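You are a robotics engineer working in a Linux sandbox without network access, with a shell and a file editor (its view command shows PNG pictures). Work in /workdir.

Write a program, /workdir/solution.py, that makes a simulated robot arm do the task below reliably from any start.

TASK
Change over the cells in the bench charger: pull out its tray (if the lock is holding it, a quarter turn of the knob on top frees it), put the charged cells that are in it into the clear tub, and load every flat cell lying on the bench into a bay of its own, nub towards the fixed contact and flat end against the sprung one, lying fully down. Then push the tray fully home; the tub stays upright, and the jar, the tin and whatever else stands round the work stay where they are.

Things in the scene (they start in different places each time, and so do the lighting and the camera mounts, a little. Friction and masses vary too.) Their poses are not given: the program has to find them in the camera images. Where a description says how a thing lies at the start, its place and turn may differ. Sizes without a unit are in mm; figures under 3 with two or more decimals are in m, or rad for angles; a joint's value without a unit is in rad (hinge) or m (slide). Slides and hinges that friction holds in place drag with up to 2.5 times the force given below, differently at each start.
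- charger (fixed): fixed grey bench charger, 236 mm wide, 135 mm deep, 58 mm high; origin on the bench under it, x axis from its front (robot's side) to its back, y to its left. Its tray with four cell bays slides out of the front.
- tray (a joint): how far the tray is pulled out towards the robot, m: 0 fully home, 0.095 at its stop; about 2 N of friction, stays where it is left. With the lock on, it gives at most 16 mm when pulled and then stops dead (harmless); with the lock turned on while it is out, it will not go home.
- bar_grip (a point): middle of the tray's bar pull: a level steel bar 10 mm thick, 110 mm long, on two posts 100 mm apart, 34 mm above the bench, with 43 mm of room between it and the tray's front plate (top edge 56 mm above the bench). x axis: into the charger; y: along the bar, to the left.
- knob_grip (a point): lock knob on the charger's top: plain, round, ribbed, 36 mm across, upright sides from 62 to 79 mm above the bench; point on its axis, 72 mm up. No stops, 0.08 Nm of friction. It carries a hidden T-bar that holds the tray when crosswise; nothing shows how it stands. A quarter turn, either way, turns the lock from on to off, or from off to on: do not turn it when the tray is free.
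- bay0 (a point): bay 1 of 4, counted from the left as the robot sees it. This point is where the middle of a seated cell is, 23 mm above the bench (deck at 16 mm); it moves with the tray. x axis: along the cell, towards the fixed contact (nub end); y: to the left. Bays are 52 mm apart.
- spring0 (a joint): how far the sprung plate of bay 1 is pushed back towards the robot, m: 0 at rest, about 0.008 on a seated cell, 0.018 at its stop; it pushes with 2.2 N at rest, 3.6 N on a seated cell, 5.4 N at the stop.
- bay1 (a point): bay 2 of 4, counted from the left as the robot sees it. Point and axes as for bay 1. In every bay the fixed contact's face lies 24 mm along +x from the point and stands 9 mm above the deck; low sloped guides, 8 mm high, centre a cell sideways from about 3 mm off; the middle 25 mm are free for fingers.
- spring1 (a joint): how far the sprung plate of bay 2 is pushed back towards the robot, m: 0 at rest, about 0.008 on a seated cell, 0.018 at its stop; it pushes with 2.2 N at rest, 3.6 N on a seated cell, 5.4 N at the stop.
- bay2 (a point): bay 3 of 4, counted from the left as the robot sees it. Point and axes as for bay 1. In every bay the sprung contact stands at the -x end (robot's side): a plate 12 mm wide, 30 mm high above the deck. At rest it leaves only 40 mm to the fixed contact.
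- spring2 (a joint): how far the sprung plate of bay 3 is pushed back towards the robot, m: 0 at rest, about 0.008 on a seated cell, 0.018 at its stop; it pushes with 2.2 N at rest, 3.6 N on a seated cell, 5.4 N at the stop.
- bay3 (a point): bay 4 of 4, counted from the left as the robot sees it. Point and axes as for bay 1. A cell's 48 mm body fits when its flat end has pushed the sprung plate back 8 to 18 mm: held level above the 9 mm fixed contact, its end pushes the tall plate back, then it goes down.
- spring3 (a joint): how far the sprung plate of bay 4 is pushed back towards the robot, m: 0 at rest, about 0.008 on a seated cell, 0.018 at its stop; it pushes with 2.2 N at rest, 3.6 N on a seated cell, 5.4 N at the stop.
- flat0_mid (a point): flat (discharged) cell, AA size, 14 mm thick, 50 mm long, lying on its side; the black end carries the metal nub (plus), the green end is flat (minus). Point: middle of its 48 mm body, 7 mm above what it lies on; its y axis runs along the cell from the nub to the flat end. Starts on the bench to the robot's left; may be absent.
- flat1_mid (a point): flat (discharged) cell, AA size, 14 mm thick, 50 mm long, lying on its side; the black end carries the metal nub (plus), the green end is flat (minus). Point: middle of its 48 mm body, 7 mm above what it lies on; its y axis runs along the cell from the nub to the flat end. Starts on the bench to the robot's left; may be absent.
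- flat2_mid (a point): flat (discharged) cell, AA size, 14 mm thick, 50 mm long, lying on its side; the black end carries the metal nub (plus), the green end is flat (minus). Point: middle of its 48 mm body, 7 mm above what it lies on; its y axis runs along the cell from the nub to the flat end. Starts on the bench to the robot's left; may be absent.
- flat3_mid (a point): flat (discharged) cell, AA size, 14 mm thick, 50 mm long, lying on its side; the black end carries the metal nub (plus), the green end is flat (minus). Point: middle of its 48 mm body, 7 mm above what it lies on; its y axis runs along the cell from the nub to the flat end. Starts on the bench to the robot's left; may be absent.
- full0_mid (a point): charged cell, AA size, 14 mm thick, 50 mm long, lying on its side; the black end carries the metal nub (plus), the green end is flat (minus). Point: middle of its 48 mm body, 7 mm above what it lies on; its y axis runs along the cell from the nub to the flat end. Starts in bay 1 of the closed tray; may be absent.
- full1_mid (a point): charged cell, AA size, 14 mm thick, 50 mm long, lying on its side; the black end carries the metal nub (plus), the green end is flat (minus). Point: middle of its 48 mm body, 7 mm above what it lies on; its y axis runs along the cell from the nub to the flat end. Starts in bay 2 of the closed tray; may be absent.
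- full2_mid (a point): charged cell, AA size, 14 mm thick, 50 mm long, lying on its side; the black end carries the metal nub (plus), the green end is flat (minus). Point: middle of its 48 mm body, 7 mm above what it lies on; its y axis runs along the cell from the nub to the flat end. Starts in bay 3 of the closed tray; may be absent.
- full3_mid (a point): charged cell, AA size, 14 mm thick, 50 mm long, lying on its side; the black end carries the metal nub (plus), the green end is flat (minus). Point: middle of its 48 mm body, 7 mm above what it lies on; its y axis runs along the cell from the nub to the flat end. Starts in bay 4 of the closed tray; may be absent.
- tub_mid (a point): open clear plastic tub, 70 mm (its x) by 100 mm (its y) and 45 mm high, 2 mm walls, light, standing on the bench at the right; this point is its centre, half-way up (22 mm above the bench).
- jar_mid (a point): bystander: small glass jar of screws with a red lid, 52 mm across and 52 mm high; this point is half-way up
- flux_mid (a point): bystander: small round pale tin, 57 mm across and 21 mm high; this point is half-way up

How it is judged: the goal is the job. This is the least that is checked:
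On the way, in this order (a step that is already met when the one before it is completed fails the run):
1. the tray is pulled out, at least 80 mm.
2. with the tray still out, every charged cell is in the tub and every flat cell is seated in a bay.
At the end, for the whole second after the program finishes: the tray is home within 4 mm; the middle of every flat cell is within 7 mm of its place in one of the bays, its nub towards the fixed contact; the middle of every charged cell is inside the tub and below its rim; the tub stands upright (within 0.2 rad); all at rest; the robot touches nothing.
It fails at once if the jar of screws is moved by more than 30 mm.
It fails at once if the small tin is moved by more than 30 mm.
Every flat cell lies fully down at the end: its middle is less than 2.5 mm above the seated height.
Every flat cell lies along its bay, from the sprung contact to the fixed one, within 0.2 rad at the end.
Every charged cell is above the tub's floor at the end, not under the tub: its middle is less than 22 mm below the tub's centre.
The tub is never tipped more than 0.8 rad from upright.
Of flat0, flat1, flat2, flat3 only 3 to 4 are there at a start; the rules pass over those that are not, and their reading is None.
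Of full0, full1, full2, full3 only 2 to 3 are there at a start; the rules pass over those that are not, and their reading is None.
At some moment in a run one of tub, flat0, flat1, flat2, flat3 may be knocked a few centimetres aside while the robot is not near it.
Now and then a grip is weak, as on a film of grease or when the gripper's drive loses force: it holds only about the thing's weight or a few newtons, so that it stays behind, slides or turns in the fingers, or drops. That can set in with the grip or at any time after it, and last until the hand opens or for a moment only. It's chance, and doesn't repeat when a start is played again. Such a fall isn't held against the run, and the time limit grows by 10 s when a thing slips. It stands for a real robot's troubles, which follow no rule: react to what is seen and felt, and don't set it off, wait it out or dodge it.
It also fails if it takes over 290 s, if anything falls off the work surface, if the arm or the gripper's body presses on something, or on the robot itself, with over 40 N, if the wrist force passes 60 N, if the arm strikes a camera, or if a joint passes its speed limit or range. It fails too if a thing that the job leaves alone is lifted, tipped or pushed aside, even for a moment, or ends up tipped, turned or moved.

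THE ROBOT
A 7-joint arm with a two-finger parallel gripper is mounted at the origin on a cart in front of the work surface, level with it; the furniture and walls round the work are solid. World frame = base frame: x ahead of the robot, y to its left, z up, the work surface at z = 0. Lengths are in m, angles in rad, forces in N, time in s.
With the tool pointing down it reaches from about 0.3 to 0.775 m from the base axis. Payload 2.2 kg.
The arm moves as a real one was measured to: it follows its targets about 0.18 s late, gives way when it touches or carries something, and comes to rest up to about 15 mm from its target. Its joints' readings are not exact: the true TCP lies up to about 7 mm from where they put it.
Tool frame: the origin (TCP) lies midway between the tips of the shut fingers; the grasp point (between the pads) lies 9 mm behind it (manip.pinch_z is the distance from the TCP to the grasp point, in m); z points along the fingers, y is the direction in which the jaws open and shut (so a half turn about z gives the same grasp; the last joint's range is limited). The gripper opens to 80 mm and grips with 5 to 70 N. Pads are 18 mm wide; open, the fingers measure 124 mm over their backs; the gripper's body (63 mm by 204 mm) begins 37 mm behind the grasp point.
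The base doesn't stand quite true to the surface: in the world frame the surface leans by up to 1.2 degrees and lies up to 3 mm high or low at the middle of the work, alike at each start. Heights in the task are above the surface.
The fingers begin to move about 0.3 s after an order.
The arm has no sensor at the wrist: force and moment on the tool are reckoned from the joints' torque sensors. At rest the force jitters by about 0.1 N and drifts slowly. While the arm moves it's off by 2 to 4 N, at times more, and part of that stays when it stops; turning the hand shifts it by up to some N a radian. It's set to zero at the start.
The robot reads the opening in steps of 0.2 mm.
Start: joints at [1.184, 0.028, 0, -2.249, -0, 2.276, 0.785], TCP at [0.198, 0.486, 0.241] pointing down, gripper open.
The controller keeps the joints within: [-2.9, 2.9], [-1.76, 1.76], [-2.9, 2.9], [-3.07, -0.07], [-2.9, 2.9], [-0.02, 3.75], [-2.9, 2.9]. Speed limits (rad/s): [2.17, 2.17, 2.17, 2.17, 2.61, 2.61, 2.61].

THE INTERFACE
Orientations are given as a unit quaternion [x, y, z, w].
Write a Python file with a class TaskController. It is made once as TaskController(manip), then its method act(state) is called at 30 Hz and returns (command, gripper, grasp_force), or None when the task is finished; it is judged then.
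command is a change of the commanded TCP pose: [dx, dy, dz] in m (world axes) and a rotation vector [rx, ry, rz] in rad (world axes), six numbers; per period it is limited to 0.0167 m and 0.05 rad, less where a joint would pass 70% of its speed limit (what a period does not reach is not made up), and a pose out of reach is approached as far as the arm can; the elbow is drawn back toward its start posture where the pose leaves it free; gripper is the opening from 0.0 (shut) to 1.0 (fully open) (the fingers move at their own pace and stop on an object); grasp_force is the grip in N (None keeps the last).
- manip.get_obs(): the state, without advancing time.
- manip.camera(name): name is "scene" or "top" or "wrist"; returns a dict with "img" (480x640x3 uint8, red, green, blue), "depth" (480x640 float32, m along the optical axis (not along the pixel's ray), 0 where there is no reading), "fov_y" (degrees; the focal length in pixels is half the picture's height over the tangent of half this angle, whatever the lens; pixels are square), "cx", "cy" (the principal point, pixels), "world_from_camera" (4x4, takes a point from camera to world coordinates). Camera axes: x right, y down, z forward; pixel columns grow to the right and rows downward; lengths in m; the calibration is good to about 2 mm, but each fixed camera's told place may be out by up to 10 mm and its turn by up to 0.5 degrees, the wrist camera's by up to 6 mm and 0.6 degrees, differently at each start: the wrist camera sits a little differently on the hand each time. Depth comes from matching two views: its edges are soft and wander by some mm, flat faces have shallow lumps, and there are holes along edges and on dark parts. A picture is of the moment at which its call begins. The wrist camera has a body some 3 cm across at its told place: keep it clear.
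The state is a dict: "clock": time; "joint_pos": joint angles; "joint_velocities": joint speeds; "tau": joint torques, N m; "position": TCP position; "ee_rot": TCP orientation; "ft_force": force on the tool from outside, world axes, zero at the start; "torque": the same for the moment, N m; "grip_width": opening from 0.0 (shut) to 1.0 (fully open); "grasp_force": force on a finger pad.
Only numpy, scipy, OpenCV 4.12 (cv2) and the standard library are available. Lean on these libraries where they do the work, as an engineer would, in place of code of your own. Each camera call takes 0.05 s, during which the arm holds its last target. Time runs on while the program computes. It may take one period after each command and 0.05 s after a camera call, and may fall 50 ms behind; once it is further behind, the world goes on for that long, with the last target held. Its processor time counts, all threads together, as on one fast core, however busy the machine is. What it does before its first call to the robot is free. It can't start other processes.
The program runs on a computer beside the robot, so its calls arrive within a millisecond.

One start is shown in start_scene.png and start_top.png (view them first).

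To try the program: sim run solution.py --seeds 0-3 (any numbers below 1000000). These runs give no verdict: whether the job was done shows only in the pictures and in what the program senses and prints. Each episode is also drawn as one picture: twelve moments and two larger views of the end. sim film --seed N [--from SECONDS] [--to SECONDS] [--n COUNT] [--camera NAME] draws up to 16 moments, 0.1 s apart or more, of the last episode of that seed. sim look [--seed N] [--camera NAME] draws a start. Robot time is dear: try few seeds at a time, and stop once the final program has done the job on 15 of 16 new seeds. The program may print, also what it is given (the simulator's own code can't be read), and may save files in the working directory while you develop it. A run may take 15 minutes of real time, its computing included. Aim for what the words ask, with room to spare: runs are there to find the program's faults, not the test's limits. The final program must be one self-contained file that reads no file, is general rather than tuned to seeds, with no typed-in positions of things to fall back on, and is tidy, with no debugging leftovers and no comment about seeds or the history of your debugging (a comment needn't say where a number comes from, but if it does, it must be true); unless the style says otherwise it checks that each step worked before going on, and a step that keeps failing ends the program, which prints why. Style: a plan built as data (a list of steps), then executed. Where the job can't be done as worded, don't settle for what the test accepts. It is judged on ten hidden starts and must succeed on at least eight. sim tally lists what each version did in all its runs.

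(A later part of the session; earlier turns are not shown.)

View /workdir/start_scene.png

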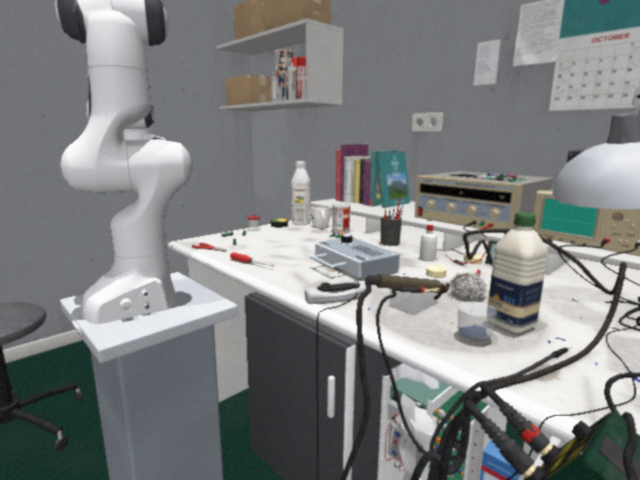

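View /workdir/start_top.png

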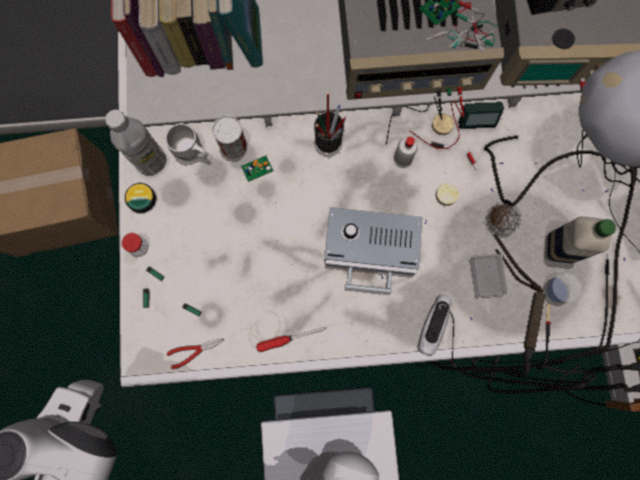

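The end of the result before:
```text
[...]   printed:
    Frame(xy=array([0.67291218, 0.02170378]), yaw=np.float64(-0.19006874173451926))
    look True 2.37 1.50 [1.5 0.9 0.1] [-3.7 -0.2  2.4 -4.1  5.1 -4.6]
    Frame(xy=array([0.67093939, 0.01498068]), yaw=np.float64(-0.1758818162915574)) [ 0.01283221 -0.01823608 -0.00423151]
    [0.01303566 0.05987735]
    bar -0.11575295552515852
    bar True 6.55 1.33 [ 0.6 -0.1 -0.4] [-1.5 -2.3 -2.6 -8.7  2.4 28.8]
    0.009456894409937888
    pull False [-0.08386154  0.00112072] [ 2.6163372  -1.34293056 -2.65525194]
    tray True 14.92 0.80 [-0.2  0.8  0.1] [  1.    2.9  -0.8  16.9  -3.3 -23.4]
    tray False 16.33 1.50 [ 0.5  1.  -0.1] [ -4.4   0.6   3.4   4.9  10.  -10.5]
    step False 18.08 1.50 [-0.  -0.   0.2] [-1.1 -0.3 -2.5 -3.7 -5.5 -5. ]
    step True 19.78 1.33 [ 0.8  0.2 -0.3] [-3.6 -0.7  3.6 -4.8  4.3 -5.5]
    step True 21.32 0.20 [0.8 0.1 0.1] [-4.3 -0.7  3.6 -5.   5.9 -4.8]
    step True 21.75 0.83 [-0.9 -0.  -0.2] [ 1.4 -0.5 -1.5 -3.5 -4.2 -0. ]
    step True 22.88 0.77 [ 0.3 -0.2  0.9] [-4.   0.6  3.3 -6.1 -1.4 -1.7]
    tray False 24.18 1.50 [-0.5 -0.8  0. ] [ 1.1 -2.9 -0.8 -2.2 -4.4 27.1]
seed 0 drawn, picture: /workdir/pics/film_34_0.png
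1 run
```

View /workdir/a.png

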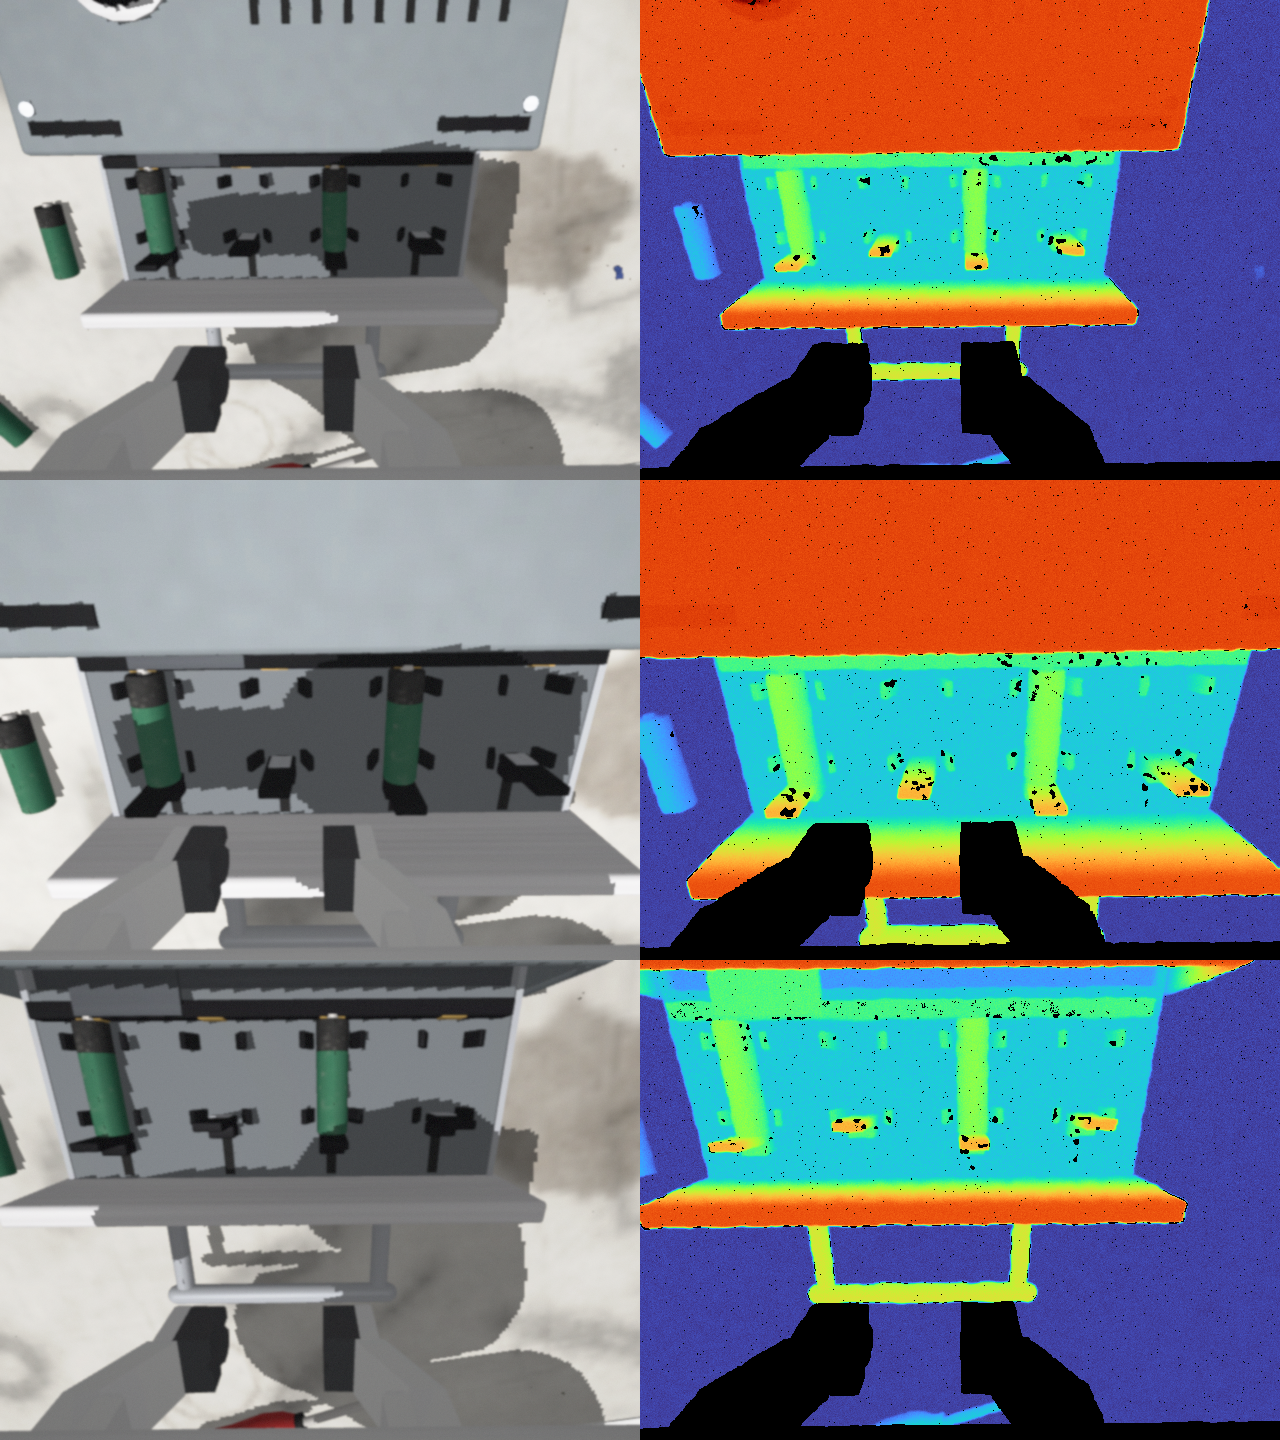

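```bash
cd /workdir; cat > a7.py <<'E'
from p1_base import *
import pickle
np.set_printoptions(precision=1,suppress=True,linewidth=200)
L,pics=pickle.load(open('d/e2.pkl','rb'))
c=Frame(np.array([0.67093939, 0.01498068]),-0.17588)
ims=[]
for p in (pics[0],pics[-3],pics[-1]):
    v=View(*p); P=v.cloud(v.valid); l=c.local(P)*1e3; h=P[:,2]*1e3; C=v.image[v.valid][:,::-1]; print(v.plane*1e3)
    S=4; im=np.full((760,1040,3),255,'u1'); o=np.argsort(h); u=(520-l[o,1]*S).astype(int); w=((-30-l[o,0])*S).astype(int); ok=(u>=0)&(u<1039)&(w>=0)&(w<759)
    col=cv2.applyColorMap(np.uint8(np.clip(h[o]/65,0,1)*255)[:,None],cv2.COLORMAP_TURBO)[:,0]
    for a in(0,1):
        for b in (0,1): im[w[ok]+a,u[ok]+b]=col[ok]
    side=np.full((760,280,3),255,'u1'); m=(abs(l[:,1]-26)<4)|(abs(l[:,1]+26)<3); w=((-30-l[m,0])*S).astype(int); u=(h[m]*S).astype(int); ok=(u>=0)&(u<279)&(w>=0)&(w<759); side[w[ok],u[ok]]=C[m][ok]//2
    im=np.hstack([im,side])
    for g in range(-30,-220,-10): cv2.line(im,(0,(-30-g)*S),(1400,(-30-g)*S),(128,128,128)); cv2.putText(im,str(g),(0,(-30-g)*S),0,.4,(255,255,255))
    for g in (-78,-26,26,78): cv2.line(im,(520-g*S,0),(520-g*S,760),(0,0,0))
    for g in range(0,70,10): cv2.line(im,(1040+g*S,0),(1040+g*S,760),(200,200,200))
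    ims.append(im)
cv2.imwrite('a.png',np.vstack(ims[1:]))
for l in L[::3]:
    if 4.5<l['clock']<21.5:
        R=Rot=Rotation.from_quat(l['ee_rot']); m=R.as_matrix()
        print('%.2f'%l['clock'],l['goal'][:3]*1e3,(l['pos']-l['goal'][:3])*1e3,np.array([m[0,2],m[1,2],np.arctan2(m[1,0],m[0,0])-l['goal'][3]])*1e3,l['trim']*1e3,l['ft_force'],'%.1f %.1f'%(l['grip_width']*80,l['grasp_force']))
E
python3 a7.py
```

View /workdir/a.png

```text
[ 12.8 -18.2  -4.2]
[ 13.5 -13.1  -4.4]
[ 13.5 -10.3  -4.3]
4.55 [628.6  28.  177.5] [13.1  0.4 10.9] [  -3.9  -12.1 -232.3] [-4.2 -0.5  2.4 -5.6  6.3 -5. ] [ 6.1 -5.8 -0.5] 30.1 0.0
4.65 [621.7  28.7 171.1] [15.1  0.1 11.8] [  -4.3  -12.5 -260.2] [-4.2 -0.5  2.4 -5.6  6.3 -5. ] [ 5.6 -6.3 -1.2] 30.1 0.0
4.75 [614.3  29.5 164.4] [16.7 -0.1 12.5] [  -4.6  -12.8 -282.1] [-4.2 -0.5  2.4 -5.6  6.3 -5. ] [ 6.2 -5.9 -1.7] 30.1 0.0
4.85 [606.6  30.3 157.4] [17.8 -0.1 12.9] [  -4.8  -12.9 -297.6] [-4.2 -0.5  2.4 -5.6  6.3 -5. ] [ 5.5 -5.1 -1. ] 30.1 0.0
4.95 [598.9  31.1 150.3] [18.4 -0.1 13. ] [  -4.9  -12.9 -306.3] [-4.2 -0.5  2.4 -5.6  6.3 -5. ] [ 5.  -3.5 -1.8] 30.1 0.0
5.05 [591.3  31.9 143.4] [18.5  0.1 12.8] [  -4.9  -12.8 -308.3] [-4.2 -0.5  2.4 -5.6  6.3 -5. ] [ 5.1 -2.5 -0.5] 30.1 0.0
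5.15 [584.   32.6 136.7] [18.   0.3 12.4] [  -4.8  -12.6 -303.5] [-4.2 -0.5  2.4 -5.6  6.3 -5. ] [ 1.6 -2.2  0.6] 30.1 0.0
5.25 [577.2  33.3 130.5] [17.   0.5 11.5] [  -4.6  -12.4 -291.9] [-4.2 -0.5  2.4 -5.6  6.3 -5. ] [ 2.  -2.9 -1.3] 30.1 0.0
5.35 [571.1  33.9 124.9] [15.6  0.7 10.4] [  -4.4  -12.1 -274. ] [-4.2 -0.5  2.4 -5.6  6.3 -5. ] [ 1.7 -0.3  1. ] 30.1 0.0
5.45 [565.7  34.5 120. ] [13.7  0.9  9.1] [  -4.2  -11.8 -250.2] [-4.2 -0.5  2.4 -5.6  6.3 -5. ] [0.9 0.  0.1] 30.1 0.0
5.55 [561.4  34.9 116. ] [11.6  1.1  7.5] [  -3.9  -11.4 -221.1] [-4.2 -0.5  2.4 -5.6  6.3 -5. ] [0.6 2.1 0.2] 30.1 0.0
5.65 [558.   35.3 113. ] [9.1 1.4 5.7] [  -3.6  -11.  -187.3] [-4.2 -0.5  2.4 -5.6  6.3 -5. ] [-0.9 -0.2 -0.5] 30.1 0.0
5.75 [555.8  35.5 111. ] [6.5 1.6 3.8] [  -3.3  -10.5 -149.8] [-4.2 -0.5  2.4 -5.6  6.3 -5. ] [-0.3  1.5  0.3] 30.1 0.0
5.85 [554.8  35.6 110.1] [3.7 1.8 1.8] [  -3.   -10.1 -109.5] [-4.2 -0.7  2.5 -5.3  6.  -3.3] [-0.6  2.  -1.3] 30.1 0.0
5.95 [554.8  35.6 107.8] [1.1 1.9 2.2] [ -2.6  -9.6 -71.4] [-4.3 -1.2  2.8 -4.3  5.3  1.7] [-0.7 -0.4 -1.5] 30.1 0.0
6.05 [554.8  35.6  96.8] [-0.4  1.8 12.2] [ -2.   -9.2 -47.6] [-4.2 -1.4  2.8 -4.   5.1  3.3] [-2.4  1.7 -0.7] 30.1 0.0
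6.15 [554.8  35.6  79.2] [-1.4  1.5 28.5] [ -1.4  -8.9 -34.6] [-4.2 -1.4  2.8 -4.   5.1  3.3] [-1.2  2.  -0.6] 30.1 0.0
6.25 [554.8  35.6  59.1] [-2.5  1.7 43.7] [ -5.   -8.4 -28.9] [-4.2 -1.4  2.8 -4.   5.1  3.3] [-2.1  0.9  0.1] 30.1 0.0
6.35 [554.8  35.6  41.4] [-3.8  2.1 49.2] [ -9.5  -7.3 -26.1] [-4.2 -1.4  2.8 -4.   5.1  3.3] [-1.3  1.   1.4] 30.1 0.0
6.45 [554.8  35.6  30.5] [-5.8  2.4 41.6] [-13.   -5.4 -24. ] [-4.2 -1.4  2.8 -4.   5.1  3.3] [-2.5  1.6  0.4] 30.1 0.0
6.55 [554.8  35.6  28.2] [-7.9  1.9 23.8] [-16.6  -3.5 -23.4] [-4.2 -1.4  2.8 -4.   5.1  3.3] [-3.6  1.1 -0.8] 30.1 0.0
6.65 [554.8  35.6  28.2] [-8.9  1.2  8.2] [-19.7  -2.1 -24.2] [-2.8 -1.6  1.7 -4.6  1.9  6.7] [-1.9  1.  -1.6] 30.1 0.0
6.75 [554.8  35.6  28.2] [-8.3  0.7  0.6] [-20.2  -1.1 -24.4] [-0.6 -1.8  1.1 -5.6 -3.1 11.7] [-3.4  1.6 -1.3] 30.1 0.0
6.85 [554.8  35.6  28.2] [-5.8  0.4 -0.9] [-15.8  -1.  -22. ] [ 1.1 -1.9  1.3 -6.8 -7.6 16.7] [-3.5  1.7 -2.4] 30.1 0.0
6.95 [554.8  35.6  28.2] [-2.8  0.1  0.6] [ -9.7  -1.7 -18.2] [  2.   -2.    1.3  -7.8 -10.7  21.5] [-4.   0.7  0.1] 30.1 0.0
7.05 [554.8  35.6  28.2] [-0.5  0.1  1.9] [ -4.6  -2.7 -13.8] [  2.3  -2.    0.9  -8.7 -12.3  25.3] [-3.8  0.  -1.6] 30.1 0.0
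7.15 [554.8  35.6  28.2] [0.9 0.2 2.5] [ 0.3 -3.5 -9.4] [  2.2  -2.    0.3  -9.4 -12.9  28. ] [-4.3  1.  -0.3] 30.1 0.0
7.25 [554.8  35.6  28.2] [2.7 0.3 3.1] [ 8.8 -3.9 -5.6] [  1.7  -2.1  -0.4  -9.9 -11.5  29.7] [-1.9  1.1 -2.8] 30.1 0.0
7.35 [554.8  35.6  28.2] [3.1 0.2 3.1] [13.1 -4.5 -2.7] [  0.9  -2.2  -1.2 -10.3  -8.5  30.6] [-2.1  0.1 -1.8] 30.1 0.0
7.45 [554.8  35.6  28.2] [2.8 0.1 2.6] [12.2 -5.6 -0.3] [  0.2  -2.2  -1.9 -10.4  -5.5  30.9] [-1.4 -0.8 -2.4] 30.1 0.0
7.55 [554.8  35.6  28.2] [2.3 0.1 1.8] [10.8 -6.5  1.3] [ -0.4  -2.2  -2.4 -10.3  -2.8  30.7] [-0.9  1.3 -1.2] 30.1 0.0
7.65 [554.8  35.6  28.2] [1.7 0.1 0.7] [ 8.9 -7.4  1.9] [ -0.9  -2.3  -2.7 -10.   -0.6  30.2] [-0.3  1.4 -1.4] 30.1 0.0
7.75 [554.8  35.6  28.2] [ 1.1  0.1 -0.1] [ 6.8 -8.3  2.6] [-1.2 -2.3 -2.7 -9.5  1.2 29.6] [-0.3  2.  -1.9] 30.1 0.0
7.85 [554.8  35.6  28.2] [ 0.7 -0.1 -0.4] [ 5.  -9.   3.5] [-1.5 -2.3 -2.6 -8.7  2.4 28.8] [-0.1  1.9 -1.1] 30.1 0.0
7.95 [554.8  35.6  28.2] [ 0.4 -0.3 -0.5] [ 3.7 -9.5  4.1] [-1.5 -2.3 -2.6 -8.7  2.4 27.8] [-0.5  1.9 -1.3] 30.1 0.0
8.05 [554.8  35.6  28.2] [ 0.4 -0.5 -0.6] [  3.7 -10.1   4. ] [-1.5 -2.3 -2.6 -8.7  2.4 26.8] [-0.1  2.1 -1. ] 30.1 0.0
8.15 [554.8  35.6  28.2] [ 0.4 -0.7 -0.6] [  3.7 -10.9   4. ] [-1.5 -2.3 -2.6 -8.7  2.4 25.8] [-0.3  2.2 -0.8] 30.1 0.0
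8.25 [554.8  35.6  28.2] [ 0.4 -0.9 -0.6] [  3.7 -11.6   4.2] [-1.5 -2.3 -2.6 -8.7  2.4 24.8] [-0.9  1.5 -0.4] 26.7 0.0
8.35 [554.8  35.6  28.2] [ 0.4 -1.  -0.6] [  3.7 -12.3   4.4] [-1.5 -2.3 -2.6 -8.7  2.4 23.7] [-1.1  1.3  0. ] 17.7 0.0
8.45 [554.8  35.6  28.2] [-3.1 -0.3 -1.3] [ -7.5 -14.1   6.4] [-1.5 -2.3 -2.6 -8.7  2.4 22.3] [-2.7 -0.5 -1.9] 9.5 30.0
8.55 [554.7  35.6  28.2] [-3.1 -0.4 -1.3] [ -7.5 -14.7   6.7] [-1.5 -2.3 -2.6 -8.7  2.4 20.6] [-2.6  1.6  1.7] 9.5 30.0
8.65 [554.1  35.7  28.2] [-2.5 -0.5 -1.3] [ -7.4 -15.    6.9] [-1.5 -2.3 -2.6 -8.7  2.4 18.9] [-2.9  1.2  1.8] 9.5 30.0
8.75 [552.9  36.   28.2] [-1.2 -0.7 -1.3] [ -6.8 -15.4   7.1] [-1.5 -2.3 -2.6 -8.7  2.4 17.2] [-4.8  1.4  3.4] 9.5 30.0
8.85 [550.9  36.3  28.2] [ 0.8 -1.  -1.3] [ -4.  -15.6   7.5] [-1.5 -2.3 -2.6 -8.7  2.4 15.4] [-3.8  1.5  3. ] 9.5 30.0
8.95 [548.3  36.8  28.2] [ 3.4 -1.5 -1.3] [ -0.4 -15.9   7.9] [-1.5 -2.3 -2.6 -8.7  2.4 13.5] [-3.5  1.   2.8] 9.5 30.0
9.05 [545.1  37.3  28.2] [ 6.5 -2.  -1.4] [  3.7 -16.2   8.3] [-1.5 -2.3 -2.6 -8.7  2.4 11.4] [-2.6  0.1  1.8] 9.5 30.0
9.15 [541.4  38.   28.2] [10.3 -2.6 -1.4] [  8.4 -16.3   8.7] [-1.5 -2.3 -2.6 -8.7  2.4  9.2] [-0.7  0.3  1.4] 9.5 30.0
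9.25 [537.1  38.8  28.2] [14.5 -3.3 -1.4] [ 14.  -16.4   9.2] [-1.5 -2.3 -2.6 -8.7  2.4  7.7] [ 1.2 -0.2  1.6] 9.5 30.0
9.35 [532.4  39.6  28.2] [19.1 -4.1 -1.4] [ 20.1 -16.4   9.8] [-1.5 -2.3 -2.6 -8.7  2.4  7.7] [4.  0.3 1.3] 9.5 30.0
9.45 [527.3  40.5  28.2] [22.5 -4.6 -1.4] [ 23.6 -16.4  10.9] [-1.5 -2.3 -2.6 -8.7  2.4  7.7] [ 2.5 -0.   0.6] 9.5 30.0
9.55 [521.9  41.5  28.2] [24.6 -5.  -1.4] [ 24.6 -16.5  12.8] [-1.5 -2.3 -2.6 -8.7  2.4  7.7] [ 3.1 -0.3  0.3] 9.5 30.0
9.65 [516.2  42.5  28.2] [25.8 -5.1 -1.5] [ 24.9 -16.5  15.1] [-1.5 -2.3 -2.6 -8.7  2.4  7.7] [ 2.3 -1.7  1.3] 9.5 30.0
9.75 [510.4  43.5  28.2] [26.5 -5.2 -1.5] [ 24.9 -16.1  17.1] [-1.5 -2.3 -2.6 -8.7  2.4  7.7] [ 3.4 -1.3  0.4] 9.5 30.0
9.85 [504.6  44.6  28.2] [26.9 -5.2 -1.5] [ 24.8 -15.8  18. ] [-1.5 -2.3 -2.6 -8.7  2.4  7.7] [4.5 0.4 2.3] 9.5 30.1
9.95 [498.7  45.6  28.2] [27.1 -5.2 -1.6] [ 24.8 -15.6  18.3] [-1.5 -2.3 -2.6 -8.7  2.4  7.7] [ 3.3 -1.1  2.1] 9.5 30.1
10.05 [492.9  46.6  28.2] [27.  -5.1 -1.6] [ 24.7 -15.4  18.4] [-1.5 -2.3 -2.6 -8.7  2.4  7.7] [2.1 2.1 1. ] 9.5 30.1
10.15 [487.4  47.6  28.2] [26.7 -5.  -1.6] [ 24.6 -15.3  18.4] [-1.5 -2.3 -2.6 -8.7  2.4  7.7] [5.2 1.6 2.2] 9.5 30.1
10.25 [482.1  48.5  28.2] [26.3 -4.9 -1.7] [ 24.5 -15.1  18.4] [-1.5 -2.3 -2.6 -8.7  2.4  7.7] [ 3.7 -0.1  0.6] 9.5 30.1
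10.35 [477.1  49.4  28.2] [25.6 -4.7 -1.7] [ 24.3 -14.9  18.5] [-1.5 -2.3 -2.6 -8.7  2.4  7.7] [ 2.6 -0.3  1.6] 9.5 30.1
10.45 [472.5  50.2  28.2] [24.7 -4.5 -1.8] [ 24.2 -14.7  18.5] [-1.5 -2.3 -2.6 -8.7  2.4  7.7] [3.2 2.3 0. ] 9.5 30.1
10.55 [468.4  51.   28.2] [23.6 -4.2 -1.8] [ 24.  -14.5  18.5] [-1.5 -2.3 -2.6 -8.7  2.4  7.7] [2.2 1.2 1.1] 9.5 30.1
10.65 [464.8  51.6  28.2] [22.4 -3.9 -1.8] [ 23.8 -14.4  18.5] [-1.5 -2.3 -2.6 -8.7  2.4  6.2] [ 4.1 -0.1  1.3] 9.5 30.1
10.75 [461.8  52.1  28.2] [21.  -3.7 -1.8] [ 23.6 -14.2  18.3] [-1.5 -2.3 -2.6 -8.7  2.4  1.5] [2.3 1.1 1.2] 9.5 30.1
10.85 [459.4  52.6  28.2] [19.5 -3.4 -1.9] [ 23.4 -14.2  16.5] [-1.5 -2.3 -2.6 -8.7  2.4 -2.8] [2.6 1.9 2.1] 9.5 30.0
10.95 [457.7  52.9  28.2] [17.9 -3.  -1.9] [ 23.1 -14.1  14. ] [-1.5 -2.3 -2.6 -8.7  2.4 -6.6] [ 3.4  1.6 -1. ] 9.5 30.0
11.05 [456.7  53.1  28.2] [16.2 -2.7 -1.9] [ 22.9 -14.1  11.4] [-1.5 -2.3 -2.6 -8.7  2.4 -9.7] [ 3.5  0.8 -0.7] 9.5 30.0
11.15 [456.3  53.1  28.2] [14.5 -2.4 -1.9] [ 22.6 -14.1   9.3] [ -1.5  -2.3  -2.6  -8.7   2.4 -12.2] [ 1.9  0.3 -1.1] 9.5 30.0
11.25 [456.3  53.1  28.2] [13.1 -2.1 -1.9] [ 22.1 -14.1   8. ] [ -1.5  -2.3  -2.6  -8.7   2.4 -14.4] [ 0.9  0.  -1.1] 9.5 30.0
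11.35 [456.3  53.1  28.2] [13.  -2.1 -1.9] [ 22.  -14.3   7.2] [ -1.5  -2.3  -2.6  -8.7   2.4 -16.3] [-0.1  0.4 -0.9] 9.5 30.0
11.45 [456.3  53.1  28.2] [13.  -2.1 -1.9] [ 22.  -14.2   6.3] [ -1.5  -2.3  -2.6  -8.7   2.4 -18. ] [ 0.   0.3 -0.8] 9.5 30.0
11.55 [469.3  51.   26.3] [ 0. -0.  0.] [ 22.  -14.2   5.2] [ -1.5  -2.3  -2.6  -8.7   2.4 -19.4] [ 0.2  0.8 -0.8] 9.5 30.0
11.65 [469.3  51.   26.3] [ 0.1 -0.1  0.1] [ 19.9 -14.3   3.6] [ -1.5  -2.3  -2.6  -8.7   2.4 -20.5] [-1.3  2.2 -2.2] 9.5 30.0
11.75 [469.3  51.   26.3] [ 0.1 -0.1  0.1] [ 17.8 -14.4   2.5] [ -1.5  -2.3  -2.6  -8.7   2.4 -21.3] [-0.   2.  -3.7] 9.5 30.0
11.85 [469.3  51.   26.3] [-0.3 -0.5 -0.1] [ 15.5 -14.7   1.2] [ -1.5  -2.3  -2.6  -8.7   2.4 -21.8] [-2.9 -0.1 -2.5] 12.9 0.0
11.95 [469.3  51.   26.3] [-1.1 -2.  -0.5] [ 11.3 -16.3  -1.5] [ -1.5  -2.3  -2.6  -8.7   2.4 -21.6] [-0.3  0.9 -1.7] 21.8 0.0
12.05 [469.3  51.   26.3] [-1.3 -2.9 -0.6] [  9.9 -17.1  -3.1] [ -1.5  -2.3  -2.6  -8.7   2.4 -21. ] [-1.6  0.1 -2.5] 28.9 0.0
12.15 [469.3  51.   26.3] [-1.4 -3.1 -0.6] [  9.5 -17.2  -3.4] [ -1.5  -2.3  -2.6  -8.7   2.4 -20.2] [-1.1  0.4 -2. ] 29.8 0.0
12.25 [469.3  51.   26.8] [-1.4 -3.1 -1.2] [  9.4 -17.3  -3.4] [ -1.3  -2.   -2.6  -7.8   3.2 -19.4] [-1.4  0.7 -2. ] 30.1 0.0
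12.35 [469.3  51.   34.3] [-1.5 -3.1 -8.7] [  8.6 -17.4  -3.4] [ -1.   -1.3  -2.4  -4.9   5.4 -18.5] [-1.8  0.9 -1. ] 30.1 0.0
12.45 [469.3  51.   49.2] [ -2.2  -3.3 -23.8] [  5.2 -17.7  -4. ] [ -1.   -1.3  -2.4  -4.9   5.4 -18.5] [-2.3  0.6 -2.3] 30.1 0.0
12.55 [469.3  51.   68.2] [ -1.8  -3.4 -40. ] [  4.2 -17.9  -5.4] [ -1.   -1.3  -2.4  -4.9   5.4 -18.5] [-1.6  1.1 -2. ] 30.1 0.0
12.65 [469.3  51.   87.2] [  0.   -3.5 -49.4] [  3.3 -19.   -6.5] [ -1.   -1.3  -2.4  -4.9   5.4 -18.5] [-1.9  1.1 -2.9] 30.1 0.0
12.75 [469.3  51.  102. ] [  3.   -3.8 -47.6] [  3.7 -20.5  -7.9] [ -1.   -1.3  -2.4  -4.9   5.4 -18.5] [-3.   2.1 -0.7] 30.1 0.0
12.85 [469.3  51.  109.5] [  5.9  -4.1 -34.7] [  5.7 -22.1  -9.8] [ -1.   -1.3  -2.4  -4.9   5.4 -18.5] [-3.   0.6 -0.4] 30.1 0.0
12.95 [469.5  51.  110.1] [  7.6  -4.4 -16.4] [  8.8 -23.1  -7.3] [ -1.   -1.3  -2.4  -4.9   5.4 -18.5] [-1.4 -0.9 -0.4] 30.1 0.0
13.05 [470.7  50.8 110.3] [ 6.4 -4.5 -4.6] [ 11.8 -23.4  13.7] [ -3.   -0.1  -1.1  -0.6   8.  -15.4] [-1.   0.7 -0.2] 30.1 0.0
13.15 [472.9  50.4 110.9] [ 2.6 -4.2 -0.8] [ 11.6 -21.5  50.6] [ -4.7   1.1  -0.9   3.5  10.9 -12.1] [-1.7  1.  -1. ] 30.1 0.0
13.25 [476.   49.8 111.6] [-2.8 -3.4 -1.9] [  1.9 -18.7  92.5] [ -4.7   1.1  -0.9   3.5  10.9 -12.1] [-3.6 -0.3 -2.9] 30.1 0.0
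13.35 [480.   49.1 112.6] [-8.5 -2.5 -3.3] [ -8.1 -16.4 132.8] [ -4.7   1.1  -0.9   3.5  10.9 -12.1] [-3.6  0.2 -0.4] 30.1 0.0
13.45 [484.8  48.2 113.7] [-12.3  -1.2  -3.3] [-11.5 -14.6 169.8] [ -4.7   1.1  -0.9   3.5  10.9 -12.1] [-3.7  2.  -0.8] 30.1 0.0
13.55 [490.2  47.3 115. ] [-14.8  -0.2  -2.5] [-11.8 -13.3 202.1] [ -4.7   1.1  -0.9   3.5  10.9 -12.1] [-1.4  1.1 -2.2] 30.1 0.0
13.65 [496.1  46.2 116.4] [-16.5   0.2  -1.8] [-11.4 -12.5 229. ] [ -4.7   1.1  -0.9   3.5  10.9 -12.1] [-2. -1. -3.] 30.1 0.0
13.75 [502.4  45.1 117.9] [-17.8   0.2  -1.5] [-11.3 -11.9 250.1] [ -4.7   1.1  -0.9   3.5  10.9 -12.1] [ 1.8  0.7 -1.6] 30.1 0.0
13.85 [508.9  43.9 119.5] [-18.7   0.1  -1.5] [-11.4 -11.5 265. ] [ -4.7   1.1  -0.9   3.5  10.9 -12.1] [-0.1  1.3  1.6] 30.1 0.0
13.95 [515.4  42.7 121. ] [-19.2   0.   -1.6] [-11.8 -11.2 273.6] [ -4.7   1.1  -0.9   3.5  10.9 -12.1] [-1.2  0.4 -0.3] 30.1 0.0
14.05 [521.8  41.6 122.6] [-19.4  -0.   -1.6] [-12.2 -10.9 275.5] [ -4.7   1.1  -0.9   3.5  10.9 -12.1] [ 2.2 -0.  -0.8] 30.1 0.0
14.15 [528.   40.4 124.1] [-19.1  -0.1  -1.6] [-12.6 -10.8 270.9] [ -4.7   1.1  -0.9   3.5  10.9 -12.1] [ 2.9 -1.3 -1.6] 30.1 0.0
14.25 [533.8  39.4 125.4] [-18.6  -0.2  -1.5] [-13.  -10.7 259.6] [ -4.7   1.1  -0.9   3.5  10.9 -12.1] [ 4.7 -1.4 -1. ] 30.1 0.0
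14.35 [539.   38.5 126.7] [-17.6  -0.3  -1.3] [-13.5 -10.6 242. ] [ -4.7   1.1  -0.9   3.5  10.9 -12.1] [ 5.4 -2.2 -1.8] 30.1 0.0
14.45 [543.5  37.7 127.8] [-16.4  -0.5  -1.1] [-14.  -10.7 218.7] [ -4.7   1.1  -0.9   3.5  10.9 -12.1] [ 4.  -4.4 -1.1] 30.1 0.0
14.55 [547.2  37.  128.7] [-14.8  -0.6  -0.9] [-14.5 -11.  190. ] [ -4.7   1.1  -0.9   3.5  10.9 -12.1] [ 3.  -5.7 -2. ] 30.1 0.0
14.65 [550.   36.5 129.3] [-13.   -0.8  -0.6] [-15.  -11.3 156.8] [ -4.7   1.1  -0.9   3.5  10.9 -12.1] [ 5.9 -4.8 -3.2] 30.1 0.0
14.75 [551.9  36.1 129.8] [-10.8  -1.   -0.4] [-14.4 -11.7 119.9] [ -4.7   1.1  -0.9   3.5  10.9 -12.1] [ 5.1 -6.6 -2.2] 30.1 0.0
14.85 [552.7  36.  130. ] [-8.2 -1.2 -0.3] [-11.  -12.   80.2] [ -3.7   1.4  -1.    4.5   8.9 -15.4] [ 5.5 -7.1 -1.5] 30.1 0.0
14.95 [552.8  36.  130. ] [-6.  -1.3 -0.3] [ -9.  -12.4  42.3] [ -2.4   1.8  -1.    6.1   6.3 -20.4] [ 5.2 -6.4 -1.3] 30.1 0.0
15.05 [552.8  36.  130. ] [-4.3 -1.2 -0.4] [ -7.5 -12.7  18.4] [ -1.3   2.1  -0.9   7.7   4.1 -25.2] [ 4.4 -8.   0.1] 30.1 0.0
15.15 [552.8  36.  130. ] [-2.9 -1.1 -0.3] [ -6.2 -12.8   4.8] [ -0.5   2.4  -0.8   9.5   2.3 -27.4] [ 2.9 -8.  -0.6] 30.1 0.0
15.25 [552.8  36.  130. ] [-1.8 -1.  -0.2] [ -5.  -12.7  -2.5] [  0.1   2.7  -0.8  11.2   0.8 -27.3] [ 4.6 -8.2  0. ] 30.1 0.0
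15.35 [552.8  36.  130. ] [-1.  -0.9 -0. ] [ -4.1 -12.3  -3.8] [  0.4   2.9  -0.7  12.8  -0.4 -26.4] [ 4.9 -8.6 -0.8] 30.1 0.0
15.45 [552.8  36.  130. ] [-0.9 -0.6 -0. ] [ -3.9 -11.7  -3.9] [  0.6   3.1  -0.7  14.4  -1.5 -25.4] [ 4.5 -8.4 -1.3] 30.1 0.0
15.55 [552.8  36.  130. ] [-0.8  0.1 -0. ] [ -3.4 -10.6  -3.4] [  0.8   3.1  -0.7  15.7  -2.5 -24.5] [ 4.1 -9.4 -1.7] 30.1 0.0
15.65 [552.8  36.  130. ] [-0.4  0.6  0.1] [-1.6 -9.3 -3. ] [  0.9   3.   -0.8  16.6  -3.2 -23.7] [ 6.5 -8.7 -1.8] 30.1 0.0
15.80 [552.9  36.8 128. ] [-0.1 -0.1  2.2] [ 0.3 -7.1 -3.5] [  1.    2.8  -0.8  17.2  -3.4 -22.9] [ 6.5 -7.4 -2. ] 30.1 0.0
15.90 [553.7  41.1 118.1] [-0.8 -4.4 12. ] [ 0.3 -6.1 -4.1] [  1.    2.8  -0.8  17.3  -3.4 -22.6] [ 5.7 -7.3 -1.3] 30.1 0.0
16.00 [554.9  47.6 102.8] [ -2.6 -10.1  25.6] [-2.5 -5.3 -4.4] [  1.    2.8  -0.8  17.3  -3.4 -22.6] [ 5.4 -7.3  0.1] 30.1 0.0
16.10 [556.1  54.5  86.6] [ -4.2 -13.6  35.4] [-5.1 -5.2 -4.8] [  1.    2.8  -0.8  17.3  -3.4 -22.6] [ 5.3 -7.6  0.3] 30.1 0.0
16.20 [557.   59.7  74.5] [ -4.8 -12.9  35.4] [-5.9 -5.4 -4.1] [  1.    2.8  -0.8  17.3  -3.4 -22.6] [ 5.5 -8.5  1. ] 30.1 0.0
16.30 [557.3  61.6  70. ] [-4.8 -8.2 24. ] [-7.6 -5.4 -3.2] [  1.    2.8  -0.8  17.3  -3.4 -22.6] [ 5.3 -8.4 -1.1] 30.1 0.0
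16.40 [557.3  61.6  70. ] [-4.3 -2.9  9. ] [-10.2  -5.8  -2.6] [  1.3   2.8  -1.2  17.3  -4.3 -22.4] [ 5.2 -7.7 -2.6] 30.1 0.0
16.50 [557.3  61.6  70. ] [-3.4 -0.2 -0.6] [-12.3  -6.4  -0.6] [  2.2   3.   -1.5  17.4  -7.4 -22. ] [ 7.1 -6.3 -2.4] 30.1 0.0
16.60 [557.3  61.6  70. ] [-1.8  0.6 -4. ] [-11.   -6.7   0.1] [  2.8   2.9  -0.7  17.6 -10.5 -22. ] [ 6.1 -6.2 -1.2] 30.1 0.0
16.70 [557.3  61.6  70. ] [ 0.3  0.7 -3.4] [-2.2 -5.9 -0.4] [  3.    2.7   0.3  17.7 -12.1 -22. ] [ 4.  -6.2 -1.4] 30.1 0.0
16.80 [557.3  61.6  70. ] [ 2.7  0.7 -2.5] [ 8.3 -4.4 -0.9] [  2.5   2.5   1.   17.4 -10.9 -21.8] [ 5.8 -7.3 -2.8] 30.1 0.0
16.90 [557.3  61.6  70. ] [ 3.   0.5 -2.2] [ 9.5 -3.6 -1.8] [  1.7   2.4   1.5  16.9  -8.7 -21.4] [ 6.3 -7.9 -1.9] 30.1 0.0
17.00 [557.3  61.6  70. ] [ 3.2  0.4 -1.8] [10.1 -2.8 -3. ] [  0.9   2.3   2.   16.2  -6.3 -20.8] [ 6.1 -8.8 -2.1] 30.1 0.0
17.10 [557.3  61.6  70. ] [ 3.4  0.4 -1.4] [10.7 -2.  -4.3] [  0.1   2.2   2.4  15.3  -3.8 -19.8] [ 6.2 -7.6 -1. ] 30.1 0.0
17.20 [557.3  61.6  70. ] [ 3.5  0.6 -1. ] [11.4 -1.2 -4.9] [ -0.8   2.1   2.6  14.2  -1.1 -18.7] [ 5.7 -7.7 -1.5] 30.1 0.0
17.30 [557.3  61.6  70. ] [ 3.6  0.9 -0.7] [11.8 -0.4 -5. ] [ -1.7   1.9   2.8  12.9   1.6 -17.4] [ 5.8 -8.1 -1.6] 30.1 0.0
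17.40 [557.3  61.6  70. ] [ 3.4  1.  -0.6] [11.1  0.1 -5. ] [ -2.5   1.6   3.   11.4   4.4 -16.2] [ 5.7 -9.  -1.8] 30.1 0.0
17.50 [557.3  61.6  70. ] [ 2.7  1.1 -0.5] [ 8.9  0.5 -5.4] [ -3.3   1.4   3.1   9.9   6.7 -14.9] [  5.1 -10.8  -2.5] 30.1 0.0
17.60 [557.3  61.6  70. ] [ 1.9  1.1 -0.5] [ 6.3  0.7 -5.8] [ -3.8   1.1   3.2   8.3   8.4 -13.5] [ 4.4 -9.5 -4.3] 30.1 0.0
17.70 [557.3  61.6  70. ] [ 1.2  1.  -0.3] [ 4.   0.8 -5.9] [ -4.2   0.8   3.3   6.6   9.5 -12. ] [ 4.2 -8.5 -3.5] 30.1 0.0
17.80 [557.3  61.6  70. ] [ 0.6  1.  -0.1] [ 2.2  1.  -6. ] [ -4.4   0.6   3.4   4.9  10.  -10.5] [ 3.9 -7.2 -2.6] 30.1 0.0
17.95 [558.8  61.3  70. ] [-1.7  1.2 -0.2] [-1.9  1.  -6.1] [-4.4  0.3  3.4  3.2  9.8 -9. ] [ 5.7 -7.3 -2. ] 30.1 0.0
18.05 [560.3  61.1  70. ] [-4.5  1.4 -0.7] [-8.4  0.8 -6.2] [-4.1  0.1  3.5  1.5  8.2 -7.4] [ 7.3 -6.8 -0.4] 30.1 0.0
18.15 [560.3  61.1  70. ] [-4.6  1.3 -0.2] [-13.5   0.3  -5.5] [-3.4 -0.2  3.7 -0.1  5.  -6. ] [ 7.3 -6.5 -1.2] 30.1 0.0
18.25 [560.3  61.1  70. ] [-4.1  0.8  0.1] [-12.5  -0.8  -4.4] [-2.5 -0.4  3.6 -1.4  1.7 -4.8] [ 5.1 -7.5 -2.2] 30.1 0.0
18.35 [560.3  61.1  70. ] [-3.8  0.3  0.3] [-11.8  -2.3  -2.9] [-1.5 -0.5  3.6 -2.5 -1.4 -4. ] [ 5.8 -8.7 -2.6] 30.1 0.0
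18.45 [560.3  61.1  70. ] [-2.7  0.1  1.1] [-9.6 -3.6 -1.7] [-0.7 -0.5  3.4 -3.1 -4.2 -3.4] [ 5.8 -8.6 -0.4] 30.1 0.0
18.55 [560.3  61.1  70. ] [-1.6 -0.   1.8] [-7.5 -4.7 -0.8] [-0.2 -0.5  3.  -3.5 -6.3 -3.2] [ 6.1 -7.7  0.3] 30.1 0.0
18.65 [560.3  61.1  70. ] [-1.2 -0.1  2.1] [-6.4 -5.6  0.1] [ 0.1 -0.5  2.5 -3.6 -8.1 -3.1] [ 5.6 -7.4 -0.9] 30.1 0.0
18.75 [560.3  61.1  70. ] [-0.4 -0.2  2.4] [-2.9 -6.   0.9] [ 0.3 -0.5  1.9 -3.6 -9.3 -3.3] [ 4.4 -7.7 -1.9] 30.1 0.0
18.85 [560.3  61.1  70. ] [ 0.5 -0.3  2.7] [ 1.3 -6.   1.2] [ 0.2 -0.4  1.3 -3.6 -9.5 -3.6] [ 5.5 -7.9 -1.5] 30.1 0.0
18.95 [560.3  61.1  70. ] [ 1.  -0.2  2.9] [ 3.5 -5.9  1.1] [ 0.  -0.4  0.5 -3.5 -8.9 -3.8] [ 6.8 -8.8 -1.7] 30.1 0.0
19.05 [560.3  61.1  70. ] [ 1.1 -0.1  3. ] [ 4.2 -5.8  0.9] [-0.3 -0.3 -0.2 -3.5 -8.  -4.1] [ 7.  -9.  -1.6] 30.1 0.0
19.15 [560.3  61.1  70. ] [ 1.1 -0.1  2.8] [ 4.  -5.7  0.9] [-0.5 -0.3 -0.9 -3.6 -7.1 -4.3] [ 7.1 -8.7 -1.6] 30.1 0.0
19.25 [560.3  61.1  70. ] [ 0.9 -0.   2.4] [ 3.3 -5.6  0.9] [-0.8 -0.3 -1.6 -3.6 -6.3 -4.5] [ 6.9 -7.4 -1.2] 30.1 0.0
19.35 [560.3  61.1  70. ] [0.6 0.  1.7] [ 2.3 -5.7  0.8] [-1.  -0.3 -2.  -3.7 -5.8 -4.7] [ 5.2 -8.2 -2.3] 30.1 0.0
19.45 [560.3  61.1  70. ] [ 0.3 -0.   0.9] [ 1.1 -5.8  0.6] [-1.1 -0.3 -2.3 -3.7 -5.5 -4.9] [ 6.1 -7.9 -1.8] 30.1 0.0
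19.55 [560.3  61.1  70. ] [ 0.  -0.   0.3] [ 0.1 -5.9  0.4] [-1.1 -0.3 -2.5 -3.7 -5.5 -5. ] [ 6.9 -6.8 -1. ] 30.1 0.0
19.65 [558.8  61.3  70. ] [ 1.4 -0.3  0.1] [-0.4 -5.9  0.4] [-1.1 -0.3 -2.5 -3.7 -5.7 -5.1] [ 7.2 -6.2 -0.3] 30.1 0.0
19.75 [557.3  61.6  70. ] [ 3.1 -0.5 -0.1] [ 3.  -5.7 -0.6] [-1.1 -0.3 -2.5 -3.7 -5.5 -5.1] [ 7.1 -6.5  0.1] 30.1 0.0
19.85 [557.3  61.6  70. ] [ 2.1 -0.4 -1.3] [ 6.1 -5.7 -1.5] [-1.2 -0.3 -2.3 -3.8 -4.3 -4.7] [ 6.1 -7.4 -0.5] 30.1 0.0
19.95 [557.3  61.6  70. ] [ 1.3  0.1 -1.8] [ 4.4 -5.6 -0.2] [-1.5 -0.3 -1.8 -3.8 -3.2 -4.6] [ 5.9 -7.  -0. ] 30.1 0.0
20.05 [557.3  61.6  70. ] [ 1.2  0.4 -1.9] [ 3.9 -5.3  0.6] [-1.8 -0.3 -1.4 -3.9 -2.3 -4.7] [ 6.  -6.2  0. ] 30.1 0.0
20.15 [557.3  61.6  70. ] [ 1.   0.4 -2. ] [ 3.5 -5.2  0.8] [-2.1 -0.4 -0.9 -4.1 -1.6 -4.9] [ 6.5 -6.   0.2] 30.1 0.0
20.25 [557.3  61.6  70. ] [ 0.6  0.2 -2.3] [ 2.7 -5.5  0.5] [-2.2 -0.5 -0.3 -4.2 -0.9 -5. ] [ 6.2 -6.6 -0.6] 30.1 0.0
20.35 [557.3  61.6  70. ] [ 0.5 -0.  -2.4] [ 2.4 -5.7  0.1] [-2.4 -0.5  0.3 -4.2 -0.5 -5.1] [ 6.2 -7.2 -0.5] 30.1 0.0
20.45 [557.3  61.6  70. ] [ 0.5 -0.  -2.4] [ 2.4 -5.7  0. ] [-2.5 -0.5  0.9 -4.3  0.  -5.1] [ 6.5 -7.4 -0.5] 30.1 0.0
20.55 [557.3  61.6  70. ] [ 0.5  0.  -2.4] [ 2.4 -5.6  0.2] [-2.6 -0.5  1.5 -4.3  0.5 -5.1] [ 6.9 -7.5 -0.7] 30.1 0.0
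20.65 [557.3  61.6  70. ] [ 0.5  0.1 -2.4] [ 2.5 -5.6  0.3] [-2.8 -0.5  2.1 -4.4  1.  -5.2] [ 7.1 -7.3 -0.7] 30.1 0.0
20.75 [557.3  61.6  70. ] [ 0.6  0.1 -2.1] [ 2.9 -5.5  0.2] [-2.9 -0.5  2.6 -4.5  1.5 -5.2] [ 6.8 -7.1  0.1] 30.1 0.0
20.85 [557.3  61.6  70. ] [ 0.8  0.2 -1.7] [ 3.7 -5.4  0.2] [-3.1 -0.6  3.1 -4.5  2.3 -5.3] [ 6.4 -7.5  0.1] 30.1 0.0
20.95 [557.3  61.6  70. ] [ 1.   0.2 -1.1] [ 4.1 -5.3  0.3] [-3.3 -0.6  3.4 -4.7  3.2 -5.4] [ 5.8 -7.  -1.3] 30.1 0.0
21.05 [557.3  61.6  70. ] [ 0.9  0.2 -0.6] [ 3.7 -5.3  0.3] [-3.6 -0.7  3.6 -4.8  4.  -5.4] [ 5.4 -7.3 -0.9] 30.1 0.0
21.15 [556.8  61.7  70. ] [ 1.3  0.  -0.2] [ 2.9 -5.4  0.2] [-3.8 -0.7  3.7 -4.9  4.7 -5.5] [ 5.8 -7.3 -0.6] 30.1 0.0
21.25 [555.5  61.9  70. ] [ 2.6 -0.2  0.1] [ 2.8 -5.5 -0.3] [-4.  -0.7  3.7 -5.   5.2 -5.5] [ 5.8 -7.1  0.2] 30.1 0.0
21.35 [555.4  61.9  70. ] [ 1.8 -0.3  0.2] [ 1.9 -5.9 -1.5] [-4.1 -0.7  3.7 -5.1  5.7 -5.2] [ 5.4 -6.8  0.8] 30.1 0.0
21.45 [555.4  61.9  70. ] [ 0.9 -0.2  0.2] [ 0.9 -6.  -1. ] [-4.2 -0.7  3.6 -5.   5.8 -4.9] [ 6.6 -5.6 -0.2] 30.1 0.0
```

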